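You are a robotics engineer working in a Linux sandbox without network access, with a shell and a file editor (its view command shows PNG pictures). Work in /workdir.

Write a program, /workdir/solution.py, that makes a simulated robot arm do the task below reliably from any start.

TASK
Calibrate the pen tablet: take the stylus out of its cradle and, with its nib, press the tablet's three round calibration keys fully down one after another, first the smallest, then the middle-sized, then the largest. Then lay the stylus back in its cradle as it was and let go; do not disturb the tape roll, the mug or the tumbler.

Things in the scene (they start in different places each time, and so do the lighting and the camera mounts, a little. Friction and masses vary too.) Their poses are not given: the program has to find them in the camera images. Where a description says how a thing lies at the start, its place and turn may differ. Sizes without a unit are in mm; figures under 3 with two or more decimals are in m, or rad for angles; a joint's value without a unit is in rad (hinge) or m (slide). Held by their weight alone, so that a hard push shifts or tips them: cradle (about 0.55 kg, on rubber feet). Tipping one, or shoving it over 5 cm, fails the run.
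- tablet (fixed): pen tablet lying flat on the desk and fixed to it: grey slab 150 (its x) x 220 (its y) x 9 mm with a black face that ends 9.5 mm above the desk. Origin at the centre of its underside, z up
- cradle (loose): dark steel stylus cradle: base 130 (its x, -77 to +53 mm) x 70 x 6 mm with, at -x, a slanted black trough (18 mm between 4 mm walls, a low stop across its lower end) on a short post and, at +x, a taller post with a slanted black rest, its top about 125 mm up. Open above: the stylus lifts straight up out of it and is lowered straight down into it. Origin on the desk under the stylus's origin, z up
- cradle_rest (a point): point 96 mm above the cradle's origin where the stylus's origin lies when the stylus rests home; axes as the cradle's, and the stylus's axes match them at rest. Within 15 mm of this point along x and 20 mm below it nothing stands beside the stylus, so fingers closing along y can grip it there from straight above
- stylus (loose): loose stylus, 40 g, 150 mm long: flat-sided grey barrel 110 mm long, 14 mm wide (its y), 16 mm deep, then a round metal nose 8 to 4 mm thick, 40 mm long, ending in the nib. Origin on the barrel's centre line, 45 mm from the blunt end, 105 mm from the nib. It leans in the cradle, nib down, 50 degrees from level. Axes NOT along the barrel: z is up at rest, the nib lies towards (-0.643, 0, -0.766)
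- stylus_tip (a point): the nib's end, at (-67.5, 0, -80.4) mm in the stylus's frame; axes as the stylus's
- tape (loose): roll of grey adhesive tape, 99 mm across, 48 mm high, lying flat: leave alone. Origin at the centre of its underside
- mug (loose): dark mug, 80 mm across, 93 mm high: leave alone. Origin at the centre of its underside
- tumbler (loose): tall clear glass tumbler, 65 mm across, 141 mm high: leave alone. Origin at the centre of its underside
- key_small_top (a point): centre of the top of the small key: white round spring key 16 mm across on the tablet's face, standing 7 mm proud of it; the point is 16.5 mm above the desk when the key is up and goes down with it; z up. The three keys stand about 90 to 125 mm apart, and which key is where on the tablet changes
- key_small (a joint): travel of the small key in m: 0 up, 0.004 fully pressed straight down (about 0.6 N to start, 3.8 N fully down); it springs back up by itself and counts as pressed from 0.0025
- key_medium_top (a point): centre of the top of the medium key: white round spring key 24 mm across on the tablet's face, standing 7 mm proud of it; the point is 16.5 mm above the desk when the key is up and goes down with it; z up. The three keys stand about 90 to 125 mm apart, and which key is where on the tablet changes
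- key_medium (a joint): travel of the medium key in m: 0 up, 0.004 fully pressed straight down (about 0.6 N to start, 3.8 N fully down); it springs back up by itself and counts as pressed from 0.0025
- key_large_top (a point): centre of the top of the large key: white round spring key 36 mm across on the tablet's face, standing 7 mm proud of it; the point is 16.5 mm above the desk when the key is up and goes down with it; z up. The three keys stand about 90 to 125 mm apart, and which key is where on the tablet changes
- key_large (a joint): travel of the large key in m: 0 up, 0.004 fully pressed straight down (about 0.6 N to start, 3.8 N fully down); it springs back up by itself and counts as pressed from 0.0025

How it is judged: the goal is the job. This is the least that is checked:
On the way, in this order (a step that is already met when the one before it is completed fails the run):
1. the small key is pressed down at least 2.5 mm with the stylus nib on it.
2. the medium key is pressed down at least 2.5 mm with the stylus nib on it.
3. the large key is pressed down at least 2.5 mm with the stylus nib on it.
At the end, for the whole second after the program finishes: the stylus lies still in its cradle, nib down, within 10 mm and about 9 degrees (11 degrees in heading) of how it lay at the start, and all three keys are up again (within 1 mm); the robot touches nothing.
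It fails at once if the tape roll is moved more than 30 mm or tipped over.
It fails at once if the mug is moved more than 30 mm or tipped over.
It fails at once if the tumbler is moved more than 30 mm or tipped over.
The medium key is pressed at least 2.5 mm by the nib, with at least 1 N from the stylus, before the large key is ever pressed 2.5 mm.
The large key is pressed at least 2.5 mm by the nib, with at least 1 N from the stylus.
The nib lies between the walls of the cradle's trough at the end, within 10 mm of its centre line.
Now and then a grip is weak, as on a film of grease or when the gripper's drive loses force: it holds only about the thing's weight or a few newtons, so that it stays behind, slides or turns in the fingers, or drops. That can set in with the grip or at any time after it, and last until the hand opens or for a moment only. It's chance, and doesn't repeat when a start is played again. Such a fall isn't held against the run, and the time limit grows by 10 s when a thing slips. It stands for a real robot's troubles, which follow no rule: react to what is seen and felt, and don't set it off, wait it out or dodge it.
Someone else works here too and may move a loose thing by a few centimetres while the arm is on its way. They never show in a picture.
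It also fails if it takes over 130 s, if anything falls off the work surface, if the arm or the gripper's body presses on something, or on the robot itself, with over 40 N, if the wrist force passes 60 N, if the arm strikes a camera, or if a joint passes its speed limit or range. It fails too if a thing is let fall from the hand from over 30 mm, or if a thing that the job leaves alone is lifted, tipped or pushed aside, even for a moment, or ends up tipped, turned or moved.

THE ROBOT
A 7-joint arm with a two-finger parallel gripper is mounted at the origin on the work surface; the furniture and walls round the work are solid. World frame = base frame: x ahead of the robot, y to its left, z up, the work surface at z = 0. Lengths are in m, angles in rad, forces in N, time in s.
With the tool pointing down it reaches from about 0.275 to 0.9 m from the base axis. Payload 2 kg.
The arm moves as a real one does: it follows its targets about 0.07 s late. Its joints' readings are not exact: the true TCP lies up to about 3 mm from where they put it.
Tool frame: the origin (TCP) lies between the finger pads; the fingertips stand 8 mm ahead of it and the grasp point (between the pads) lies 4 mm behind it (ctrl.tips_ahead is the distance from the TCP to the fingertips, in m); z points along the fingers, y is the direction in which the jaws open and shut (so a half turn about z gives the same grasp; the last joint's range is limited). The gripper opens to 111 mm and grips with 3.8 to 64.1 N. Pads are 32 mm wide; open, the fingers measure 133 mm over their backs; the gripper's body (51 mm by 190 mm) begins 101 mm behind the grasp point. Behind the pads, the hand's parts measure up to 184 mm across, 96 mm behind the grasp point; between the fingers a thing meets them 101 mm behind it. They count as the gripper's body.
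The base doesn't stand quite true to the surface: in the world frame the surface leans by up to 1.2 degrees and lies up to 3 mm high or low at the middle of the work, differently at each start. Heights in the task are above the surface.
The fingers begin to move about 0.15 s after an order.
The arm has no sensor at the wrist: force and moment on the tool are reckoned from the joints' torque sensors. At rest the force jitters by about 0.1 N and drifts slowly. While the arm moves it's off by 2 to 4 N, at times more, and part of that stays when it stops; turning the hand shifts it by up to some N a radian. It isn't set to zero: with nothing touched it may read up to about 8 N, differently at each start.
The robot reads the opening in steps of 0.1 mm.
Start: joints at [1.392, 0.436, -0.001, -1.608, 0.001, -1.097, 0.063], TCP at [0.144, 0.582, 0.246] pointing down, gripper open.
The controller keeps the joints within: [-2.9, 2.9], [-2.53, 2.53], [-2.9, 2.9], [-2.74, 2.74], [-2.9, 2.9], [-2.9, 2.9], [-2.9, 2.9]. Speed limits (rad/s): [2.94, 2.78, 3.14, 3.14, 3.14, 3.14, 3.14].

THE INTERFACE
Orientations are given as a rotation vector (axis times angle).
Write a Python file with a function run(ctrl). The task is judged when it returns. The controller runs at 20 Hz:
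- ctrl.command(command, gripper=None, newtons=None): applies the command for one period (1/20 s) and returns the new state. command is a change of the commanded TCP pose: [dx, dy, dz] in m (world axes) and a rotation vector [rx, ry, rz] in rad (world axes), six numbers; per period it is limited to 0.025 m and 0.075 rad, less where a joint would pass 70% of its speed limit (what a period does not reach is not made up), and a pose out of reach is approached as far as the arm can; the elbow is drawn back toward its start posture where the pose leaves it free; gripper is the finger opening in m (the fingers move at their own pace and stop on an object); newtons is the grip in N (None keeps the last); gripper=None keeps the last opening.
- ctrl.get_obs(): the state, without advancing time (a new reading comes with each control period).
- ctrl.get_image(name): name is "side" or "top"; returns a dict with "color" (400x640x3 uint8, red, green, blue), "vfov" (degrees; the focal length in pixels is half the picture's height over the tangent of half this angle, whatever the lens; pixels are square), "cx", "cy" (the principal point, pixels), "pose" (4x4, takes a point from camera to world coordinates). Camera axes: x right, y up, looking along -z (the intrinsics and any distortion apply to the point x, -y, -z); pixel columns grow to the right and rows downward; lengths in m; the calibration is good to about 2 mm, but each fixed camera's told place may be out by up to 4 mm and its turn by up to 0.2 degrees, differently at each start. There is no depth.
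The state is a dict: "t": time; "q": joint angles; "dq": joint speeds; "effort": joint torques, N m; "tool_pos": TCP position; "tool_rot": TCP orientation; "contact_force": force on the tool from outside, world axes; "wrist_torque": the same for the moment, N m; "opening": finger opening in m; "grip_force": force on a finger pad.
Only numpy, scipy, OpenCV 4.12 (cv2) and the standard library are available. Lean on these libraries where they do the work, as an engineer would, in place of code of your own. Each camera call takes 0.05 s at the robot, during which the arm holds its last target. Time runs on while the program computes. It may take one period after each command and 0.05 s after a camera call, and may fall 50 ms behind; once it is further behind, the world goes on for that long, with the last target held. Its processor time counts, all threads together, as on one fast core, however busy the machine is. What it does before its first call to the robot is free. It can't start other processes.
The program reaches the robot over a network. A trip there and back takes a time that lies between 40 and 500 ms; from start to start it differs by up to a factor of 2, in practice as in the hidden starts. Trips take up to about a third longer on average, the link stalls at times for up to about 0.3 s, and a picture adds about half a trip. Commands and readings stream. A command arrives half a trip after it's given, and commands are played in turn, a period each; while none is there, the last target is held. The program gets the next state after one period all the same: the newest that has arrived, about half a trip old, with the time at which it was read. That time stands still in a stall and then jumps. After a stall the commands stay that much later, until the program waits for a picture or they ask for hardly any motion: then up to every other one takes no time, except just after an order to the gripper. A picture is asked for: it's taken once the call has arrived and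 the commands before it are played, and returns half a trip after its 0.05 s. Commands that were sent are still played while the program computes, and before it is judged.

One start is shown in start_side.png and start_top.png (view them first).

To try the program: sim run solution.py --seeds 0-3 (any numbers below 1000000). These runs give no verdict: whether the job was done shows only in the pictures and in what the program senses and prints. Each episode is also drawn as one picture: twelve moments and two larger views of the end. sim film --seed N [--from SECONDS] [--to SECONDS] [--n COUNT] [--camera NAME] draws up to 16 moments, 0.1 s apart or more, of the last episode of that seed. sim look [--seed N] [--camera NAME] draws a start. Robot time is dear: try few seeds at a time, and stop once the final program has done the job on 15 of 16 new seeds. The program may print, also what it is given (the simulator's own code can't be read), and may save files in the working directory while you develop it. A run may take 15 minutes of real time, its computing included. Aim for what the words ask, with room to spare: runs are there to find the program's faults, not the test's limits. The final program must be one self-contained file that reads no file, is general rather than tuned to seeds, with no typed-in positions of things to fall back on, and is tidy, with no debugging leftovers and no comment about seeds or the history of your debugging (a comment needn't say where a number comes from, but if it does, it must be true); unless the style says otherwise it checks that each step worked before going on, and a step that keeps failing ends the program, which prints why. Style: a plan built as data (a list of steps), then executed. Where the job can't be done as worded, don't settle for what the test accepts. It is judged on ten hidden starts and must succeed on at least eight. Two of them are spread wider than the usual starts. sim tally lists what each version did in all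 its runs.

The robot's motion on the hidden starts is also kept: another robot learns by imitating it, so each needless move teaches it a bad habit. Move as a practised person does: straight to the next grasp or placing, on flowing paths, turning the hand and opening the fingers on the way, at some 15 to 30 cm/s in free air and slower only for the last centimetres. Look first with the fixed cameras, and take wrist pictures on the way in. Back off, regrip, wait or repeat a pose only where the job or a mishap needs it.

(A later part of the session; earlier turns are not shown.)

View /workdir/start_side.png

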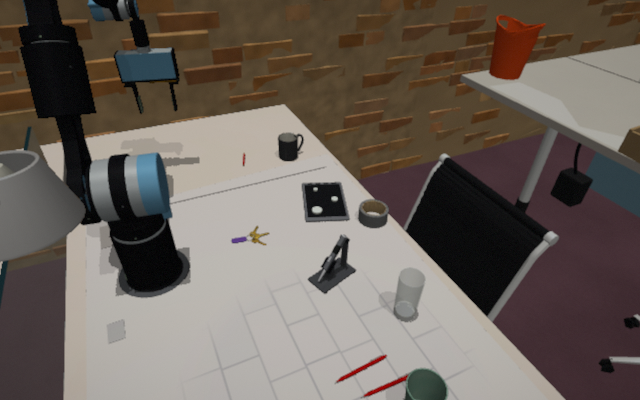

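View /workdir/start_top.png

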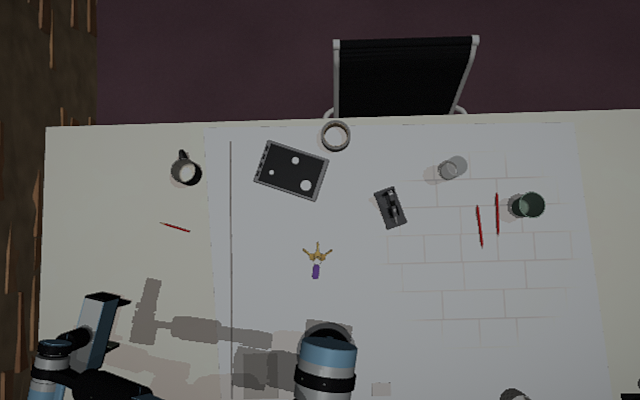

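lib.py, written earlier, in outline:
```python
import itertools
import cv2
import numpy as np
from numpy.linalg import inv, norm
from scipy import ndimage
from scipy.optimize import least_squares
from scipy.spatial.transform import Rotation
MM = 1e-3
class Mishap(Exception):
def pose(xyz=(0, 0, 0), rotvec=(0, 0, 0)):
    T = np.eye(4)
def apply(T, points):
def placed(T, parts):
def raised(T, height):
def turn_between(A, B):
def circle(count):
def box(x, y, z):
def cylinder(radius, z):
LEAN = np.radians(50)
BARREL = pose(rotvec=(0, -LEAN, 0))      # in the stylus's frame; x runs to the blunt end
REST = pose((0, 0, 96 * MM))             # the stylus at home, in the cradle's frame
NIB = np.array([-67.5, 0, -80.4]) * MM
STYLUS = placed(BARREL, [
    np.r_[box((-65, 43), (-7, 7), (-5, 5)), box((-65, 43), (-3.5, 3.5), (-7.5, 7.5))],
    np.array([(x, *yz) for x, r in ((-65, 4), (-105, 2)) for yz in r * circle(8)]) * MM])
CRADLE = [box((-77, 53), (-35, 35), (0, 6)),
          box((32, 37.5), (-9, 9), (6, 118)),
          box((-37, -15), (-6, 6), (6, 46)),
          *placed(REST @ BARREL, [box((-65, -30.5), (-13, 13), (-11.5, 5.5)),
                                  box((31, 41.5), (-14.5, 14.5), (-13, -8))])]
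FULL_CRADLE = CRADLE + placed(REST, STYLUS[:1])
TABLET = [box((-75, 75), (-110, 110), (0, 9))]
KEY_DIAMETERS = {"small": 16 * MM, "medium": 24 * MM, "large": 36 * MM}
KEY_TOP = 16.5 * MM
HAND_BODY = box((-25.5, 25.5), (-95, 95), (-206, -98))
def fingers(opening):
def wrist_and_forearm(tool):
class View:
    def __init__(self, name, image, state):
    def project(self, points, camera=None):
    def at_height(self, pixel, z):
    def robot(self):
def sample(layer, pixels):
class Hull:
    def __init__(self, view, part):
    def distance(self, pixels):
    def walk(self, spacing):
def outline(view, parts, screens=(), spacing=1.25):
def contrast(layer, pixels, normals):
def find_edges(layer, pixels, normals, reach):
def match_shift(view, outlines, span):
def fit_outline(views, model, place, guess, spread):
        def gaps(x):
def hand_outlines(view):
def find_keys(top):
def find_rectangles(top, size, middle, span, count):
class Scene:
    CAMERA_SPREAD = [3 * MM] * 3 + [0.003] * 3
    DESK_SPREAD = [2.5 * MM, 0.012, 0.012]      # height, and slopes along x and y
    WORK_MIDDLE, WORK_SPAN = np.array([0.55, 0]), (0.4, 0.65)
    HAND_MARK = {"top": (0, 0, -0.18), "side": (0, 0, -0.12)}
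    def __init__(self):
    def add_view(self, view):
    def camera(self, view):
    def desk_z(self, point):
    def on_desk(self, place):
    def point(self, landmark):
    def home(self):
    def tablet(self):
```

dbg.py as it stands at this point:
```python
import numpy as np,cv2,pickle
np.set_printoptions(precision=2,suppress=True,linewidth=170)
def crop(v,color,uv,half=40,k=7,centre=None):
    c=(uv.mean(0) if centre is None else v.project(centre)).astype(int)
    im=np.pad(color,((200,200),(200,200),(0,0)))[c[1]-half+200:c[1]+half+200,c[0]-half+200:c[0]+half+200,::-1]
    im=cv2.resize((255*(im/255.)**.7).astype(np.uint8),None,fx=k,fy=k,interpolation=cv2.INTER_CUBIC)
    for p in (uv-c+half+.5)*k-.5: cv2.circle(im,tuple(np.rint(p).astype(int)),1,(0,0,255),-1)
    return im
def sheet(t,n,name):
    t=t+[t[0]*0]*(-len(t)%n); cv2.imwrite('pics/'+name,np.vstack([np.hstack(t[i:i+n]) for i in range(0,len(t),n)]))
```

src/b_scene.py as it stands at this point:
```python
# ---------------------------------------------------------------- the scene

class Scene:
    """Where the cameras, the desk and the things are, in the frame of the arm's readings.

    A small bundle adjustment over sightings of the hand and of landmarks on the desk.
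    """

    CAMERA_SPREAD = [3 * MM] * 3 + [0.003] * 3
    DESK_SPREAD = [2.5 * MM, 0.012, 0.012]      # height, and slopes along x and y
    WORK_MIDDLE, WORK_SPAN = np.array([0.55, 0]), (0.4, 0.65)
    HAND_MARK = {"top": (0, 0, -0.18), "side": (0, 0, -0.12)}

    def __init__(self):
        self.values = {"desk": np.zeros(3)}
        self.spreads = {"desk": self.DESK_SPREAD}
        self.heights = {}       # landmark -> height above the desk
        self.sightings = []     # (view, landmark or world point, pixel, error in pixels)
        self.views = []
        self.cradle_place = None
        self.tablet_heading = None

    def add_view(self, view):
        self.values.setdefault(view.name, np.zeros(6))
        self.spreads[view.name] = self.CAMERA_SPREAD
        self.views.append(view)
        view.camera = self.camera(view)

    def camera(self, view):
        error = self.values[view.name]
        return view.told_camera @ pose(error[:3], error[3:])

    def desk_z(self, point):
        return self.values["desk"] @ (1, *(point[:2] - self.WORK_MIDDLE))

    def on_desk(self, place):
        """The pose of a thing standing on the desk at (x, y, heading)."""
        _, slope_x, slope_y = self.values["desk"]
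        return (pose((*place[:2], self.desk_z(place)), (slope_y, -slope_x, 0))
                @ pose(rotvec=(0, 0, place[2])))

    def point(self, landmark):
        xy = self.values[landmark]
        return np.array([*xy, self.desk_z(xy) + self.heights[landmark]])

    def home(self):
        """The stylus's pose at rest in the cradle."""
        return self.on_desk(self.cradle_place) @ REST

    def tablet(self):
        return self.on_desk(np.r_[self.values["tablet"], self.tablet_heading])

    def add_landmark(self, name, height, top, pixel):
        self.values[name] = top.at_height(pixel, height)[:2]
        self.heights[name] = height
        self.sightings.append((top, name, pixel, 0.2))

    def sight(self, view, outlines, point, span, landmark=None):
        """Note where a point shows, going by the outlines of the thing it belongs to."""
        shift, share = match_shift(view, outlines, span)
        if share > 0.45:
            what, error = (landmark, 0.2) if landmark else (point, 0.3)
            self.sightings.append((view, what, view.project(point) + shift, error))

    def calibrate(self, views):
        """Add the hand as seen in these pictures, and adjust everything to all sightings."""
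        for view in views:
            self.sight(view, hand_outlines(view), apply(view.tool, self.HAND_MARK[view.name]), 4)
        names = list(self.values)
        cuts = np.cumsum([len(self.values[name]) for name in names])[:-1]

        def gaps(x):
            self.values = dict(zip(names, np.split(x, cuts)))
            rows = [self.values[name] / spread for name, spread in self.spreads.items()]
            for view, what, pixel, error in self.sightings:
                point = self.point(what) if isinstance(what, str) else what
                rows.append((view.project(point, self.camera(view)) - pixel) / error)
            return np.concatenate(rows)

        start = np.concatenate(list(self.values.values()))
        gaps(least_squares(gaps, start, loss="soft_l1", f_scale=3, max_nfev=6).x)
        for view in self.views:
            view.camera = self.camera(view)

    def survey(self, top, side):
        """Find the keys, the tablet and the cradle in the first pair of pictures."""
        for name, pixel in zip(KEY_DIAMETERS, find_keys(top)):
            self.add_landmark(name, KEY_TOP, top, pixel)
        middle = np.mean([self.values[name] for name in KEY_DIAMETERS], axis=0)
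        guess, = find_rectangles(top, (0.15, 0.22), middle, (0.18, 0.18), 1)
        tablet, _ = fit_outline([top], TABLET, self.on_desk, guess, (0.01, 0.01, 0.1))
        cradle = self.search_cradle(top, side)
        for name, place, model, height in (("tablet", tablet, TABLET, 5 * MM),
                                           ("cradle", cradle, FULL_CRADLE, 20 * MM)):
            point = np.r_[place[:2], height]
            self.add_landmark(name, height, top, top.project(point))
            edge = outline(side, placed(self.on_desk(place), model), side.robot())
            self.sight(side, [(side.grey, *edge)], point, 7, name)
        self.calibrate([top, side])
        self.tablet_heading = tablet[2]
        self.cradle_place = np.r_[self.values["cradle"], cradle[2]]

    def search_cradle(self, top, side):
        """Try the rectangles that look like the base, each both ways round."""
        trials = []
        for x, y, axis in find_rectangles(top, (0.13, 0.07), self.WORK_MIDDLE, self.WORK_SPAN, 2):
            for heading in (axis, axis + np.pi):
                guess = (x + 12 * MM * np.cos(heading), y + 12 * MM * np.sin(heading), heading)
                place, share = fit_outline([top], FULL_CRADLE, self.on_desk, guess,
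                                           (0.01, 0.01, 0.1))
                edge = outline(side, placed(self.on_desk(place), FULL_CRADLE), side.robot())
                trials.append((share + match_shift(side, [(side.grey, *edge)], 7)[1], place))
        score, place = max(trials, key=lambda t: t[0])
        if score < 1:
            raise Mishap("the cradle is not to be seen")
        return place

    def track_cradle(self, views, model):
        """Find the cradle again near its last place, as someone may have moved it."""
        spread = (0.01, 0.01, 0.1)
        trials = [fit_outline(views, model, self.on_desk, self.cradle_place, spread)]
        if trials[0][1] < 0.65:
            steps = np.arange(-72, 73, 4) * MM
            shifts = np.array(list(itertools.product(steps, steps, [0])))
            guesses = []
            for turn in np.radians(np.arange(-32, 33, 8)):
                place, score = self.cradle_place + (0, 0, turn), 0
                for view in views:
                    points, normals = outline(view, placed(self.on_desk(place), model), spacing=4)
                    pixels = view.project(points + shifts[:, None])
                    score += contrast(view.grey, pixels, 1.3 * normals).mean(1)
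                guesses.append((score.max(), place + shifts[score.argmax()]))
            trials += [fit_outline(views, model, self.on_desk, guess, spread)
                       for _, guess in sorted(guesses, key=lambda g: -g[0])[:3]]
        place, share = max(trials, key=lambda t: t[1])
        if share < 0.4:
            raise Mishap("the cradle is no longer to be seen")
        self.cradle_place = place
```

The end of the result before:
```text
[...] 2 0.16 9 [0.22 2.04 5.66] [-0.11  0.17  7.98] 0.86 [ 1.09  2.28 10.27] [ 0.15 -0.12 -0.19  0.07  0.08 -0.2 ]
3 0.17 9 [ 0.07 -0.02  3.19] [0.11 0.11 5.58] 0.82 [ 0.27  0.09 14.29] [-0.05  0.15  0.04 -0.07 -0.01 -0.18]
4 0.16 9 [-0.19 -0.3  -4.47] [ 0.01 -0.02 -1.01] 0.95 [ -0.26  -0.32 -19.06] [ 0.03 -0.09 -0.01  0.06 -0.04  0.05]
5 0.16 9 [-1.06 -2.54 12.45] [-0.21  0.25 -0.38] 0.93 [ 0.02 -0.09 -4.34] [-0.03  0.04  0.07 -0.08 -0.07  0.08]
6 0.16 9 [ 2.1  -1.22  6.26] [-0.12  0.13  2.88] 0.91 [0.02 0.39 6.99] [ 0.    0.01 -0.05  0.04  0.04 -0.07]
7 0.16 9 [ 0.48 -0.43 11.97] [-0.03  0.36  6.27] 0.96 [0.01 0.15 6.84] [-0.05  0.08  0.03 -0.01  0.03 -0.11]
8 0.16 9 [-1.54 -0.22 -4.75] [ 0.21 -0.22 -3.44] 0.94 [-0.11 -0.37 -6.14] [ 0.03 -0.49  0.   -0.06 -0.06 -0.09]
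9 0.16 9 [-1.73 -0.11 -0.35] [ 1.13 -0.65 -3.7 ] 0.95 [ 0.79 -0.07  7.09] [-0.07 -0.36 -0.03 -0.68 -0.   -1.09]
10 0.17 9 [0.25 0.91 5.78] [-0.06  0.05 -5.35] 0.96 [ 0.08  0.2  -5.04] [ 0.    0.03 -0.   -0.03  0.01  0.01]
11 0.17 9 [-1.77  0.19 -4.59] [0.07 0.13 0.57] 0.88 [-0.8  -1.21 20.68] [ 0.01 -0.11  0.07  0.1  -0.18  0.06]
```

```bash
cd /workdir; python3 - <<'E'
s=open('src/b_scene.py').read()
s=s.replace('''        if share > 0.45:
            what, error = (landmark, 0.2) if landmark else (point, 0.3)
            self.sightings.append((view, what, view.project(point) + shift, error))
''','''        if share > 0.45:
            # The arm's own error changes with its pose, so a hand far from the work counts less.
            error = 0.2 if landmark else max(0.3, norm(point[:2] - self.WORK_MIDDLE))
            self.sightings.append((view, landmark or point, view.project(point) + shift, error))
''')
open('src/b_scene.py','w').write(s)
E
cat > src/c_arm.py <<'E'
class Arm:
    def __init__(self, ctrl):
        self.ctrl = ctrl
        self.state = ctrl.get_obs()
        self.target = self.measured()
    def measured(self):
        return pose(self.state["tool_pos"], self.state["tool_rot"])
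    def send(self, target, **gripper):
        change = np.r_[target[:3, 3] - self.target[:3, 3], turn_between(self.target, target)]
        self.state = self.ctrl.command(change, **gripper)
        self.target = target
    def move(self,*goals,speed=.33):
        start=last=self.target; legs=[]; t=0
        for g in goals:
            d,w=g[:3,3]-last[:3,3],turn_between(last,g)
            T=max(1.875*norm(d)/speed,1.875*norm(w)/1.3,np.sqrt(5.8*norm(d)/.8),.2)
            if legs: t-=.4*min(T,legs[-1][1])
            legs.append((t,T,d,w));t+=T;last=g
        for now in np.arange(.05,t+.05,.05):
            X=start.copy()
            for b,T,d,w in legs:
                u=np.clip((now-b)/T,0,1);s=u**3*(10-15*u+6*u*u)
                X[:3,:3]=pose(rotvec=s*w)[:3,:3]@X[:3,:3];X[:3,3]+=s*d
            self.send(X)
    def wait(self,n):
        for _ in range(n): self.send(self.target)
E
cat src/a_vision.py src/b_scene.py src/c_arm.py > lib.py
cat > rec.py <<'E'
import pickle
class Rec:
    def __init__(s,c): s.c=c;s.log=[];s.pics=[];s.tips_ahead=c.tips_ahead;s.p=c.get_obs()['tool_pos'].copy();s.MotionError=c.MotionError
    def get_obs(s): return s.c.get_obs()
    def command(s,cmd,**k):
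        o=s.c.command(cmd,**k);s.p=s.p+cmd[:3];s.log.append((s.p,o,k));return o
    def get_image(s,n):
        im=s.c.get_image(n);s.pics.append((n,im,s.c.get_obs()));return im
    def save(s,**x):
        name='/workdir/data/r_%d.pkl'%(s.pics[0][1]['pose'][0,3]*1e7);pickle.dump(dict(log=s.log,pics=s.pics,**x),open(name,'wb'));print(name)
E
cat > ex2.py <<'E'
exec(open('/workdir/lib.py').read());exec(open('/workdir/rec.py').read())
def run(c):
    c=Rec(c);A=Arm(c);S=Scene()
    def look(*N):
        V=[View(n,c.get_image(n),c.get_obs()) for n in N];[S.add_view(v) for v in V];return V
    S.survey(*look('top','side'));G=pose((0,0,-.004),(np.pi,0,0))
    A.send(A.target,gripper=.045);A.move(raised(S.home()@G,.075))
    V=look('top','side');h=S.home();S.calibrate(V);S.track_cradle(V,FULL_CRADLE);print('home change',(S.home()-h)[:3,3]*1e3,(V[1].tool-A.target)[:3,3]*1e3)
    g=S.home()@G;A.move(g);A.wait(4);A.send(g,gripper=0,newtons=60);A.wait(25)
    for k in KEY_DIAMETERS:
        def at(h):
            T=S.home();T[:3,3]+=S.point(k)-apply(T,NIB);return raised(T@G,h)
        if k=='small':
            A.move(raised(g,.065),at(.065),at(.025));V=look('top','side');h=S.point(k);S.calibrate(V);print('key change',(S.point(k)-h)*1e3)
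            A.move(at(.008))
        else: A.move(raised(A.target,.025),at(.02),at(.008))
        n0=len(c.log);F=[]
        for i in range(40):
            A.send(raised(A.target,-.0004));F.append(A.state['contact_force'][2])
            if i>16 and F[-1]-np.median(F[10:16])>4:break
        A.wait(10)
        for p,o,_ in c.log[n0::2]:print(k,np.round([o['t'],(p[2]-at(0)[2,3])*1e3,*(o['tool_pos']-at(0)[:3,3])*1e3],2),o['contact_force'].round(2),o['wrist_torque'].round(2),round(o['grip_force'],1),round(o['opening'],4))
        look('side')
    A.move(at(.065),raised(g,.065),raised(g,.045));look('top','side');A.move(g,speed=.08);A.wait(10);A.send(g,gripper=.045);A.wait(10);A.move(raised(g,.08));look('side')
    c.save(S=S.values)
E
cat > go.sh <<'E'
#!/bin/bash
sim run $1 --seeds $2 > out.txt
awk '/^seed [0-9]+:/{s=$2+0} /\/workdir\/data\/r_/{system("mv "$1" /workdir/data/run"s".pkl")}' out.txt
grep -v -e 'data/r_' -e 'printed:' out.txt | sed 's/(forces smoothed.*limit)//'
E
chmod +x go.sh; ./go.sh ex2.py 1
```

```text
seed 1: ran (32.46 s, 0.27 s of it while the program computed)
  peaks : {'wrist_N': 13.8, 'joint_speed': 0.23}
    home change [ 3.49665111  0.02449307 -2.88890808] [0.17763036 0.02050163 0.60664033]
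    key change [ 0.10343907  0.15002087 -0.65887487]
    small [12.71  7.6   2.14  0.84 23.56] [-6.19 -3.24 -0.28] [-0.04  0.21 -0.46] 59.8 0.0137
    small [12.81  6.8   1.16  0.95 14.  ] [-6.63 -2.65 -2.12] [-0.03  0.25 -0.43] 59.8 0.0137
    small [12.91  6.   -0.95  0.16  6.73] [-5.84 -2.81 -2.92] [-0.04  0.26 -0.4 ] 59.8 0.0137
    small [13.01  5.2  -0.69 -0.1   6.12] [-5.95 -3.21 -1.84] [-0.06  0.23 -0.42] 59.8 0.0137
    small [ 1.311e+01  4.400e+00  6.000e-02 -1.000e-02  6.360e+00] [-5.87 -2.79 -1.6 ] [-0.03  0.23 -0.41] 59.8 0.0137
    small [13.21  3.6   0.29  0.07  6.18] [-6.17 -2.99 -1.41] [-0.05  0.22 -0.41] 59.8 0.0137
    small [13.31  2.8   0.25  0.09  5.81] [-5.96 -2.83 -1.5 ] [-0.04  0.22 -0.4 ] 59.8 0.0137
    small [13.41  2.    0.35  0.14  5.51] [-5.98 -3.01 -1.44] [-0.05  0.2  -0.41] 59.8 0.0137
    small [13.51  1.2   0.48  0.19  5.17] [-5.9  -2.69 -0.91] [-0.05  0.19 -0.38] 59.8 0.0137
    small [13.61  0.4   0.45  0.18  4.25] [-5.74 -2.82 -1.35] [-0.04  0.2  -0.4 ] 59.8 0.0137
    small [13.71 -0.4   0.26  0.1   2.96] [-5.77 -2.6  -1.46] [-0.04  0.21 -0.38] 59.8 0.0137
    small [13.81 -1.2   0.13  0.05  1.78] [-5.48 -2.54 -1.81] [-0.02  0.22 -0.35] 59.8 0.0137
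    small [13.91 -2.    0.11  0.04  0.86] [-5.74 -2.4  -2.03] [-0.01  0.26 -0.36] 59.8 0.0137
    small [14.01 -2.8   0.12  0.04  0.06] [-5.67 -2.32 -1.93] [-0.02  0.25 -0.36] 59.8 0.0137
    small [14.11 -3.6   0.12  0.05 -0.72] [-5.76 -2.37 -1.76] [-0.02  0.24 -0.36] 59.8 0.0137
    small [14.21 -4.4   0.15  0.04 -1.49] [-5.61 -2.13 -1.04] [-0.01  0.28 -0.34] 59.8 0.0137
    small [14.31 -5.2   0.17  0.04 -2.24] [-5.83 -2.18 -0.51] [-0.02  0.32 -0.35] 59.8 0.0137
    small [14.41 -6.    0.19  0.04 -3.  ] [-6.18 -2.2  -0.05] [-0.02  0.35 -0.36] 59.8 0.0137
    small [14.51 -6.8   0.22  0.04 -3.77] [-6.13 -2.18  0.3 ] [-0.01  0.41 -0.36] 59.8 0.0137
    small [14.61 -7.6   0.24  0.03 -4.56] [-6.06 -2.09  0.95] [-0.02  0.43 -0.34] 59.8 0.0137
    small [14.71 -8.    0.26  0.03 -5.35] [-5.88 -2.08  1.59] [-0.01  0.45 -0.33] 59.8 0.0137
    small [ 1.481e+01 -8.000e+00  4.200e-01  1.000e-02 -6.000e+00] [-5.76 -2.28  4.68] [-0.02  0.61 -0.35] 59.8 0.0137
    small [14.91 -8.    0.6  -0.   -6.41] [-6.16 -1.99  7.61] [ 0.    0.83 -0.32] 59.8 0.0137
    small [ 1.501e+01 -8.000e+00  7.000e-01 -1.000e-02 -6.630e+00] [-6.19 -2.18  8.85] [ 0.01  0.94 -0.34] 59.8 0.0137
    small [15.11 -8.    0.72 -0.   -6.65] [-6.32 -2.31  8.84] [-0.02  0.99 -0.35] 59.8 0.0137
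    medium [16.88  7.6   0.53 -0.62 20.99] [-6.69 -3.11 -1.44] [-0.08  0.29 -0.39] 60.0 0.0137
    medium [16.98  6.8   1.75  0.02 15.96] [-6.76 -3.06 -0.87] [-0.04  0.2  -0.47] 60.0 0.0137
    medium [17.08  6.    0.28  0.08  8.12] [-6.26 -3.01 -2.1 ] [-0.06  0.2  -0.42] 60.0 0.0137
    medium [17.18  5.2  -0.8   0.11  5.75] [-6.54 -2.31 -1.41] [-0.05  0.21 -0.38] 60.0 0.0137
    medium [17.27  4.4  -0.17  0.18  5.8 ] [-6.73 -2.34 -0.92] [-0.05  0.2  -0.39] 60.0 0.0137
    medium [17.38  3.6   0.09  0.16  5.71] [-6.5  -2.42 -1.3 ] [-0.04  0.21 -0.39] 60.0 0.0137
    medium [17.48  2.8   0.17  0.15  5.52] [-6.54 -2.32 -1.11] [-0.04  0.2  -0.39] 60.0 0.0137
    medium [17.58  2.    0.33  0.17  5.36] [-6.62 -2.4  -1.26] [-0.05  0.22 -0.4 ] 60.0 0.0137
    medium [17.68  1.2   0.51  0.2   5.07] [-6.69 -2.38 -1.21] [-0.03  0.22 -0.39] 60.0 0.0137
    medium [17.77  0.4   0.44  0.17  4.1 ] [-6.6  -1.9  -1.12] [-0.03  0.21 -0.35] 60.0 0.0137
    medium [17.88 -0.4   0.24  0.1   2.83] [-6.36 -1.96 -0.99] [-0.03  0.19 -0.34] 60.0 0.0137
    medium [17.98 -1.2   0.12  0.06  1.73] [-6.66 -1.9  -0.96] [-0.03  0.2  -0.35] 60.0 0.0137
    medium [18.08 -2.    0.11  0.04  0.85] [-6.73 -1.82 -0.86] [-0.04  0.2  -0.35] 60.0 0.0137
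    medium [18.18 -2.8   0.12  0.05  0.06] [-6.5  -2.34 -0.65] [-0.05  0.19 -0.38] 60.0 0.0137
    medium [18.27 -3.6   0.15  0.04 -0.68] [-6.37 -2.48  0.07] [-0.06  0.23 -0.39] 60.0 0.0137
    medium [18.38 -4.4   0.17  0.04 -1.44] [-6.59 -2.62  0.83] [-0.06  0.26 -0.4 ] 60.0 0.0137
    medium [18.48 -5.2   0.19  0.04 -2.22] [-6.82 -2.74  1.35] [-0.06  0.3  -0.42] 60.0 0.0137
    medium [18.58 -6.    0.22  0.04 -3.01] [-6.67 -2.62  1.6 ] [-0.05  0.35 -0.42] 60.0 0.0137
    medium [18.68 -6.8   0.24  0.03 -3.79] [-6.42 -2.85  2.25] [-0.06  0.36 -0.41] 60.0 0.0137
    medium [18.77 -7.6   0.25  0.03 -4.59] [-6.26 -2.99  3.05] [-0.06  0.4  -0.42] 60.0 0.0137
    medium [ 1.888e+01 -7.600e+00  4.700e-01  1.000e-02 -5.150e+00] [-6.11 -3.11  7.06] [-0.03  0.61 -0.44] 60.0 0.0137
    medium [18.98 -7.6   0.66 -0.02 -5.58] [-6.07 -3.31 10.32] [-0.01  0.83 -0.47] 60.0 0.0137
    medium [19.08 -7.6   0.83 -0.04 -5.98] [-5.97 -3.48 13.03] [ 0.02  1.02 -0.48] 60.0 0.0137
    medium [19.18 -7.6   0.83 -0.05 -6.06] [-5.97 -3.41 13.53] [ 0.02  1.01 -0.48] 60.0 0.0137
    medium [19.27 -7.6   0.83 -0.06 -6.06] [-5.91 -3.45 13.3 ] [ 0.03  1.   -0.49] 60.0 0.0137
    large [21.19  7.6  -0.46  1.17 18.82] [-5.38 -3.81 -1.22] [-0.06  0.26 -0.46] 60.0 0.0137
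    large [21.29  6.8   1.04  0.47 13.31] [-5.52 -2.42 -1.47] [-0.02  0.2  -0.38] 60.0 0.0137
    large [21.39  6.   -0.15 -1.25  7.48] [-6.38 -2.91 -1.83] [-0.07  0.2  -0.4 ] 60.0 0.0137
    large [21.49  5.2  -0.12 -1.39  6.69] [-6.23 -2.5  -0.8 ] [-0.04  0.17 -0.4 ] 60.0 0.0137
    large [21.59  4.4   0.46 -1.11  6.69] [-5.79 -2.79 -0.85] [-0.05  0.18 -0.4 ] 60.0 0.0137
    large [21.69  3.6   0.67 -0.7   6.56] [-6.28 -2.78 -0.88] [-0.06  0.18 -0.42] 60.0 0.0137
    large [21.79  2.8   0.7  -0.55  6.3 ] [-5.96 -2.7  -0.95] [-0.06  0.18 -0.41] 60.0 0.0137
    large [21.89  2.    0.68 -0.44  5.64] [-6.29 -2.9  -0.82] [-0.06  0.17 -0.41] 60.0 0.0137
    large [21.99  1.2   0.43 -0.23  4.51] [-6.47 -3.05 -1.33] [-0.05  0.23 -0.43] 60.0 0.0137
    large [22.09  0.4   0.21 -0.08  3.38] [-6.18 -2.9  -1.11] [-0.06  0.19 -0.42] 60.0 0.0137
    large [ 2.219e+01 -4.000e-01  1.300e-01 -1.000e-02  2.450e+00] [-6.24 -2.92 -1.19] [-0.06  0.2  -0.42] 60.0 0.0137
    large [22.29 -1.2   0.12  0.03  1.65] [-6.12 -3.16 -0.95] [-0.06  0.18 -0.44] 60.0 0.0137
    large [22.39 -2.    0.11  0.05  0.86] [-6.04 -2.95 -0.83] [-0.06  0.18 -0.41] 60.0 0.0137
    large [22.49 -2.8   0.1   0.08  0.06] [-6.17 -3.02 -0.73] [-0.07  0.18 -0.44] 60.0 0.0137
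    large [22.59 -3.6   0.13  0.08 -0.7 ] [-6.33 -2.81  0.2 ] [-0.07  0.21 -0.41] 60.0 0.0137
    large [22.69 -4.4   0.15  0.09 -1.45] [-6.21 -2.82  0.56] [-0.08  0.24 -0.4 ] 60.0 0.0137
    large [22.79 -5.2   0.16  0.1  -2.22] [-5.99 -2.87  1.14] [-0.1   0.26 -0.39] 60.0 0.0137
    large [22.89 -6.    0.18  0.11 -2.99] [-5.8  -2.58  1.75] [-0.11  0.28 -0.36] 60.0 0.0137
    large [22.99 -6.8   0.2   0.11 -3.78] [-6.   -2.71  2.44] [-0.12  0.29 -0.36] 60.0 0.0137
    large [23.09 -7.6   0.21  0.13 -4.57] [-6.18 -2.27  3.17] [-0.13  0.31 -0.32] 60.0 0.0137
    large [23.19 -7.6   0.38  0.15 -5.19] [-5.8  -2.61  6.84] [-0.18  0.47 -0.32] 60.0 0.0137
    large [23.29 -7.6   0.56  0.18 -5.61] [-5.64 -3.    9.91] [-0.25  0.68 -0.31] 59.9 0.0137
    large [23.39 -7.6   0.73  0.21 -5.99] [-5.7  -3.3  12.47] [-0.28  0.86 -0.31] 59.9 0.0137
    large [23.49 -7.6   0.75  0.2  -6.06] [-5.64 -3.25 12.82] [-0.28  0.89 -0.3 ] 59.9 0.0137
    large [23.59 -7.6   0.75  0.2  -6.06] [-5.72 -3.15 12.75] [-0.27  0.89 -0.3 ] 59.9 0.0137
seed 1 drawn, picture: /workdir/pics/film_14_1.png
1 run
```

View /workdir/pics/film_14_1.png

```bash
cd /workdir; cp data/run1.pkl data/ex2.pkl; cat > t7.py <<'E'
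from lib import *
from dbg import *
R=pickle.load(open('data/ex2.pkl','rb'));S=Scene();S.values=R['S'];t=[]
G=pose((0,0,-.004),(np.pi,0,0))
for n,im,o in R['pics'][2:]:
    v=View(n,im,o);S.add_view(v);H=hand_outlines(v);print(n,match_shift(v,H,4))
    P=np.concatenate([h[1] for h in H]+[outline(v,placed(v.tool@inv(G),STYLUS),v.robot())[0]])
    if n=='side' or len(t)==0:t.append(crop(v,im['color'],v.project(P),half=36,k=6,centre=v.tool[:3,3]-(0,0,.02)))
sheet(t,4,'o.png')
for p,o,k in R['log'][::2]:
    if 6<o['t']<9.4 or 28<o['t']<31: print(o['t'],p*1e3,(o['tool_pos']-p)*1e3,o['contact_force'],round(o['opening'],4),round(o['grip_force'],1))
E
python3 t7.py
```

View /workdir/pics/o.png

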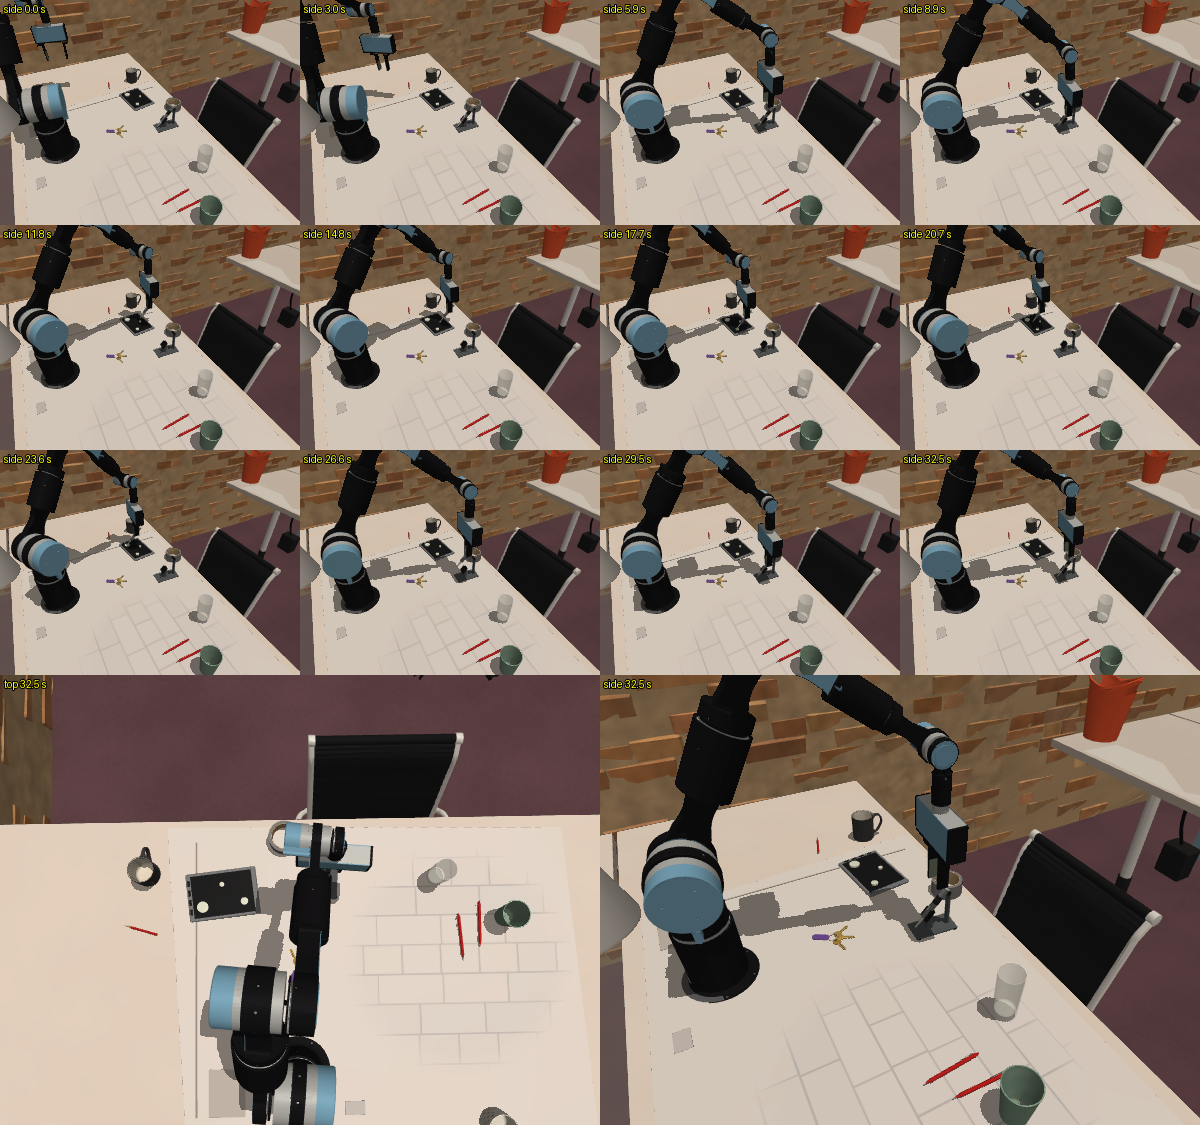

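```text
top (array([0.1 , 0.03]), np.float64(0.9636363636363636))
side (array([-0.17, -0.04]), np.float64(0.9658119658119658))
top (array([ 0.05, -0.01]), np.float64(0.9866666666666667))
side (array([-0.09, -0.16]), np.float64(0.8370786516853933))
side (array([ 0.12, -0.02]), np.float64(0.877906976744186))
side (array([-0.17, -0.17]), np.float64(0.8166666666666667))
side (array([-0.05, -0.13]), np.float64(0.727810650887574))
top (array([-0.16, -0.03]), np.float64(0.9814814814814815))
side (array([-0.26, -0.05]), np.float64(0.8232558139534883))
side (array([-0.12, -0.67]), np.float64(0.9743589743589743))
6.6333 [594.52 -99.79 164.34] [ 0.08 -0.06  2.12] [-7.05 -2.43 -0.67] 0.045 0.0
6.7333 [594.88 -99.78 156.39] [-0.26  0.04 10.07] [-7.2  -2.49 -0.58] 0.045 0.0
6.8333 [595.55 -99.78 141.23] [-0.96 -0.04 25.21] [-7.12 -2.25 -0.59] 0.045 0.0
6.9333 [596.41 -99.77 122.22] [-1.71 -0.31 42.96] [-6.73 -2.39 -0.11] 0.045 0.0
7.0333 [597.2  -99.76 104.47] [-1.19  0.37 54.72] [-5.84 -2.84  0.51] 0.045 0.0
7.1333 [597.73 -99.76  92.57] [-0.99  0.16 51.94] [-6.79 -3.08  0.66] 0.045 0.0
7.2333 [597.93 -99.75  88.17] [-1.31 -0.45 36.03] [-6.15 -3.24 -0.83] 0.045 0.0
7.3333 [597.94 -99.75  87.94] [-1.55 -0.51 16.62] [-6.72 -2.77 -1.04] 0.045 0.0
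7.4333 [597.94 -99.75  87.94] [-1.68 -0.2   3.04] [-6.85 -2.98 -1.9 ] 0.045 0.0
7.5333 [597.94 -99.75  87.94] [-1.21  0.17 -1.59] [-7.41 -2.55 -1.54] 0.045 0.0
7.6333 [597.94 -99.75  87.94] [-0.25 -0.04 -0.65] [-6.77 -2.65 -1.15] 0.045 0.0
7.7333 [597.94 -99.75  87.94] [0.53 0.04 0.93] [-6.5  -2.61 -0.8 ] 0.045 0.0
7.8333 [597.94 -99.75  87.94] [0.6  0.15 1.31] [-6.46 -2.76 -0.82] 0.045 0.0
7.9333 [597.94 -99.75  87.94] [0.35 0.15 0.91] [-6.31 -2.93 -0.8 ] 0.0447 0.0
8.0333 [597.94 -99.75  87.94] [0.15 0.09 0.52] [-6.03 -3.13 -0.53] 0.0249 0.0
8.1333 [597.94 -99.75  87.94] [0.11 0.04 0.47] [-6.27 -2.72  0.35] 0.0137 59.8
8.2333 [597.94 -99.75  87.94] [0.11 0.05 0.48] [-6.1  -2.7   0.27] 0.0137 59.8
8.3333 [597.94 -99.75  87.94] [0.11 0.04 0.48] [-6.14 -2.8   0.46] 0.0137 59.8
8.4333 [597.94 -99.75  87.94] [0.11 0.03 0.48] [-6.21 -2.65  0.68] 0.0137 59.8
8.5333 [597.94 -99.75  87.94] [0.11 0.03 0.48] [-6.32 -2.8   0.97] 0.0137 59.8
8.6333 [597.94 -99.75  87.94] [0.1  0.02 0.48] [-6.43 -2.74  1.2 ] 0.0137 59.8
8.7333 [597.94 -99.75  87.94] [0.1  0.02 0.48] [-6.35 -2.74  1.26] 0.0137 59.8
8.8333 [597.94 -99.75  87.94] [0.1  0.02 0.47] [-6.54 -2.7   1.62] 0.0137 59.8
8.9333 [597.94 -99.75  89.53] [ 0.09  0.01 -1.13] [-6.57 -2.78  1.66] 0.0137 59.8
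9.0333 [597.94 -99.75  97.81] [ 0.09  0.01 -9.4 ] [-6.47 -2.85  1.82] 0.0137 59.8
9.1333 [597.94 -99.75 112.84] [  0.09   0.01 -24.43] [-6.5  -2.81  1.21] 0.0137 59.8
9.2333 [597.94 -99.75 130.33] [  0.15   0.06 -41.09] [-5.35 -2.7  -1.55] 0.0137 59.8
9.3333 [597.98 -99.43 144.64] [ -1.97  -0.03 -49.22] [-6.55 -1.96 -2.87] 0.0137 59.8
28.0333 [597.94 -99.75 123.59] [0.13 0.01 9.76] [-6.01 -3.19 -2.44] 0.0137 60.0
28.1333 [597.94 -99.75 116.54] [ 0.82 -0.45 16.81] [-5.89 -3.16 -2.28] 0.0137 60.0
28.2333 [597.94 -99.75 108.63] [ 1.68 -0.47 22.98] [-5.25 -3.37 -2.2 ] 0.0137 60.0
28.3333 [597.94 -99.75 100.97] [ 1.23 -0.22 24.99] [-5.24 -3.57 -1.73] 0.0137 60.0
28.4333 [597.94 -99.75  94.63] [ 0.54 -0.06 23.19] [-6.1  -4.08 -1.63] 0.0137 60.0
28.5333 [597.94 -99.75  90.35] [ 0.07  0.01 18.68] [-6.23 -3.35 -1.7 ] 0.0137 60.0
28.6333 [597.94 -99.75  88.32] [-0.18  0.05 12.59] [-6.05 -3.11 -2.15] 0.0137 60.0
28.7333 [597.94 -99.75  87.94] [-0.27  0.06  6.47] [-5.96 -2.64 -2.57] 0.0137 60.0
28.8333 [597.94 -99.75  87.94] [-0.25  0.07  2.22] [-5.85 -2.83 -2.53] 0.0137 60.0
28.9333 [597.94 -99.75  87.94] [-0.05  0.03  0.47] [-6.67 -1.97  2.93] 0.0137 60.0
29.0333 [597.94 -99.75  87.94] [-0.04  0.01  0.44] [-7.58 -1.46  4.85] 0.0137 60.0
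29.1333 [597.94 -99.75  87.94] [-0.03  0.01  0.43] [-8.13 -1.34  5.63] 0.0137 60.0
29.2333 [597.94 -99.75  87.94] [-0.02  0.    0.42] [-8.59 -1.29  6.65] 0.0137 60.0
29.3333 [597.94 -99.75  87.94] [-0.02 -0.    0.41] [-8.88 -1.15  7.33] 0.0137 60.0
29.4333 [597.94 -99.75  87.94] [-0.02 -0.01  0.4 ] [-8.99 -0.94  7.97] 0.0137 60.0
29.5333 [597.94 -99.75  87.94] [-0.03  0.    0.41] [-8.35 -1.16  6.77] 0.0137 60.0
29.6333 [597.94 -99.75  87.94] [-0.03  0.    0.41] [-8.33 -1.26  6.79] 0.0137 60.0
29.7333 [597.94 -99.75  87.94] [ 0.27 -0.01  0.27] [-5.65 -2.58 -1.61] 0.0217 0.0
29.8333 [597.94 -99.75  87.94] [0.17 0.05 0.09] [-6.05 -2.63 -2.07] 0.0411 0.0
29.9333 [597.94 -99.75  89.41] [ 0.1   0.03 -1.44] [-5.98 -2.74 -2.14] 0.0445 0.0
30.0333 [597.94 -99.75  97.32] [ 0.07  0.02 -9.38] [-6.01 -2.68 -2.09] 0.0449 0.0
30.1333 [597.94 -99.75 112.5 ] [  0.06   0.03 -24.52] [-6.02 -2.72 -2.24] 0.045 0.0
30.2333 [597.94 -99.75 131.72] [ -0.26   0.08 -42.76] [-5.46 -2.23 -3.13] 0.045 0.0
30.3333 [597.94 -99.75 149.93] [ -1.94   0.3  -54.74] [-6.68 -2.26 -3.71] 0.045 0.0
30.4333 [597.94 -99.75 162.52] [ -1.37   0.21 -51.99] [-4.65 -1.84 -2.87] 0.045 0.0
30.5333 [597.94 -99.75 167.57] [ -0.24   0.03 -36.22] [-5.8  -1.91 -1.71] 0.045 0.0
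30.6333 [597.94 -99.75 167.94] [  0.62  -0.11 -16.46] [-6.27 -2.88 -1.59] 0.045 0.0
```

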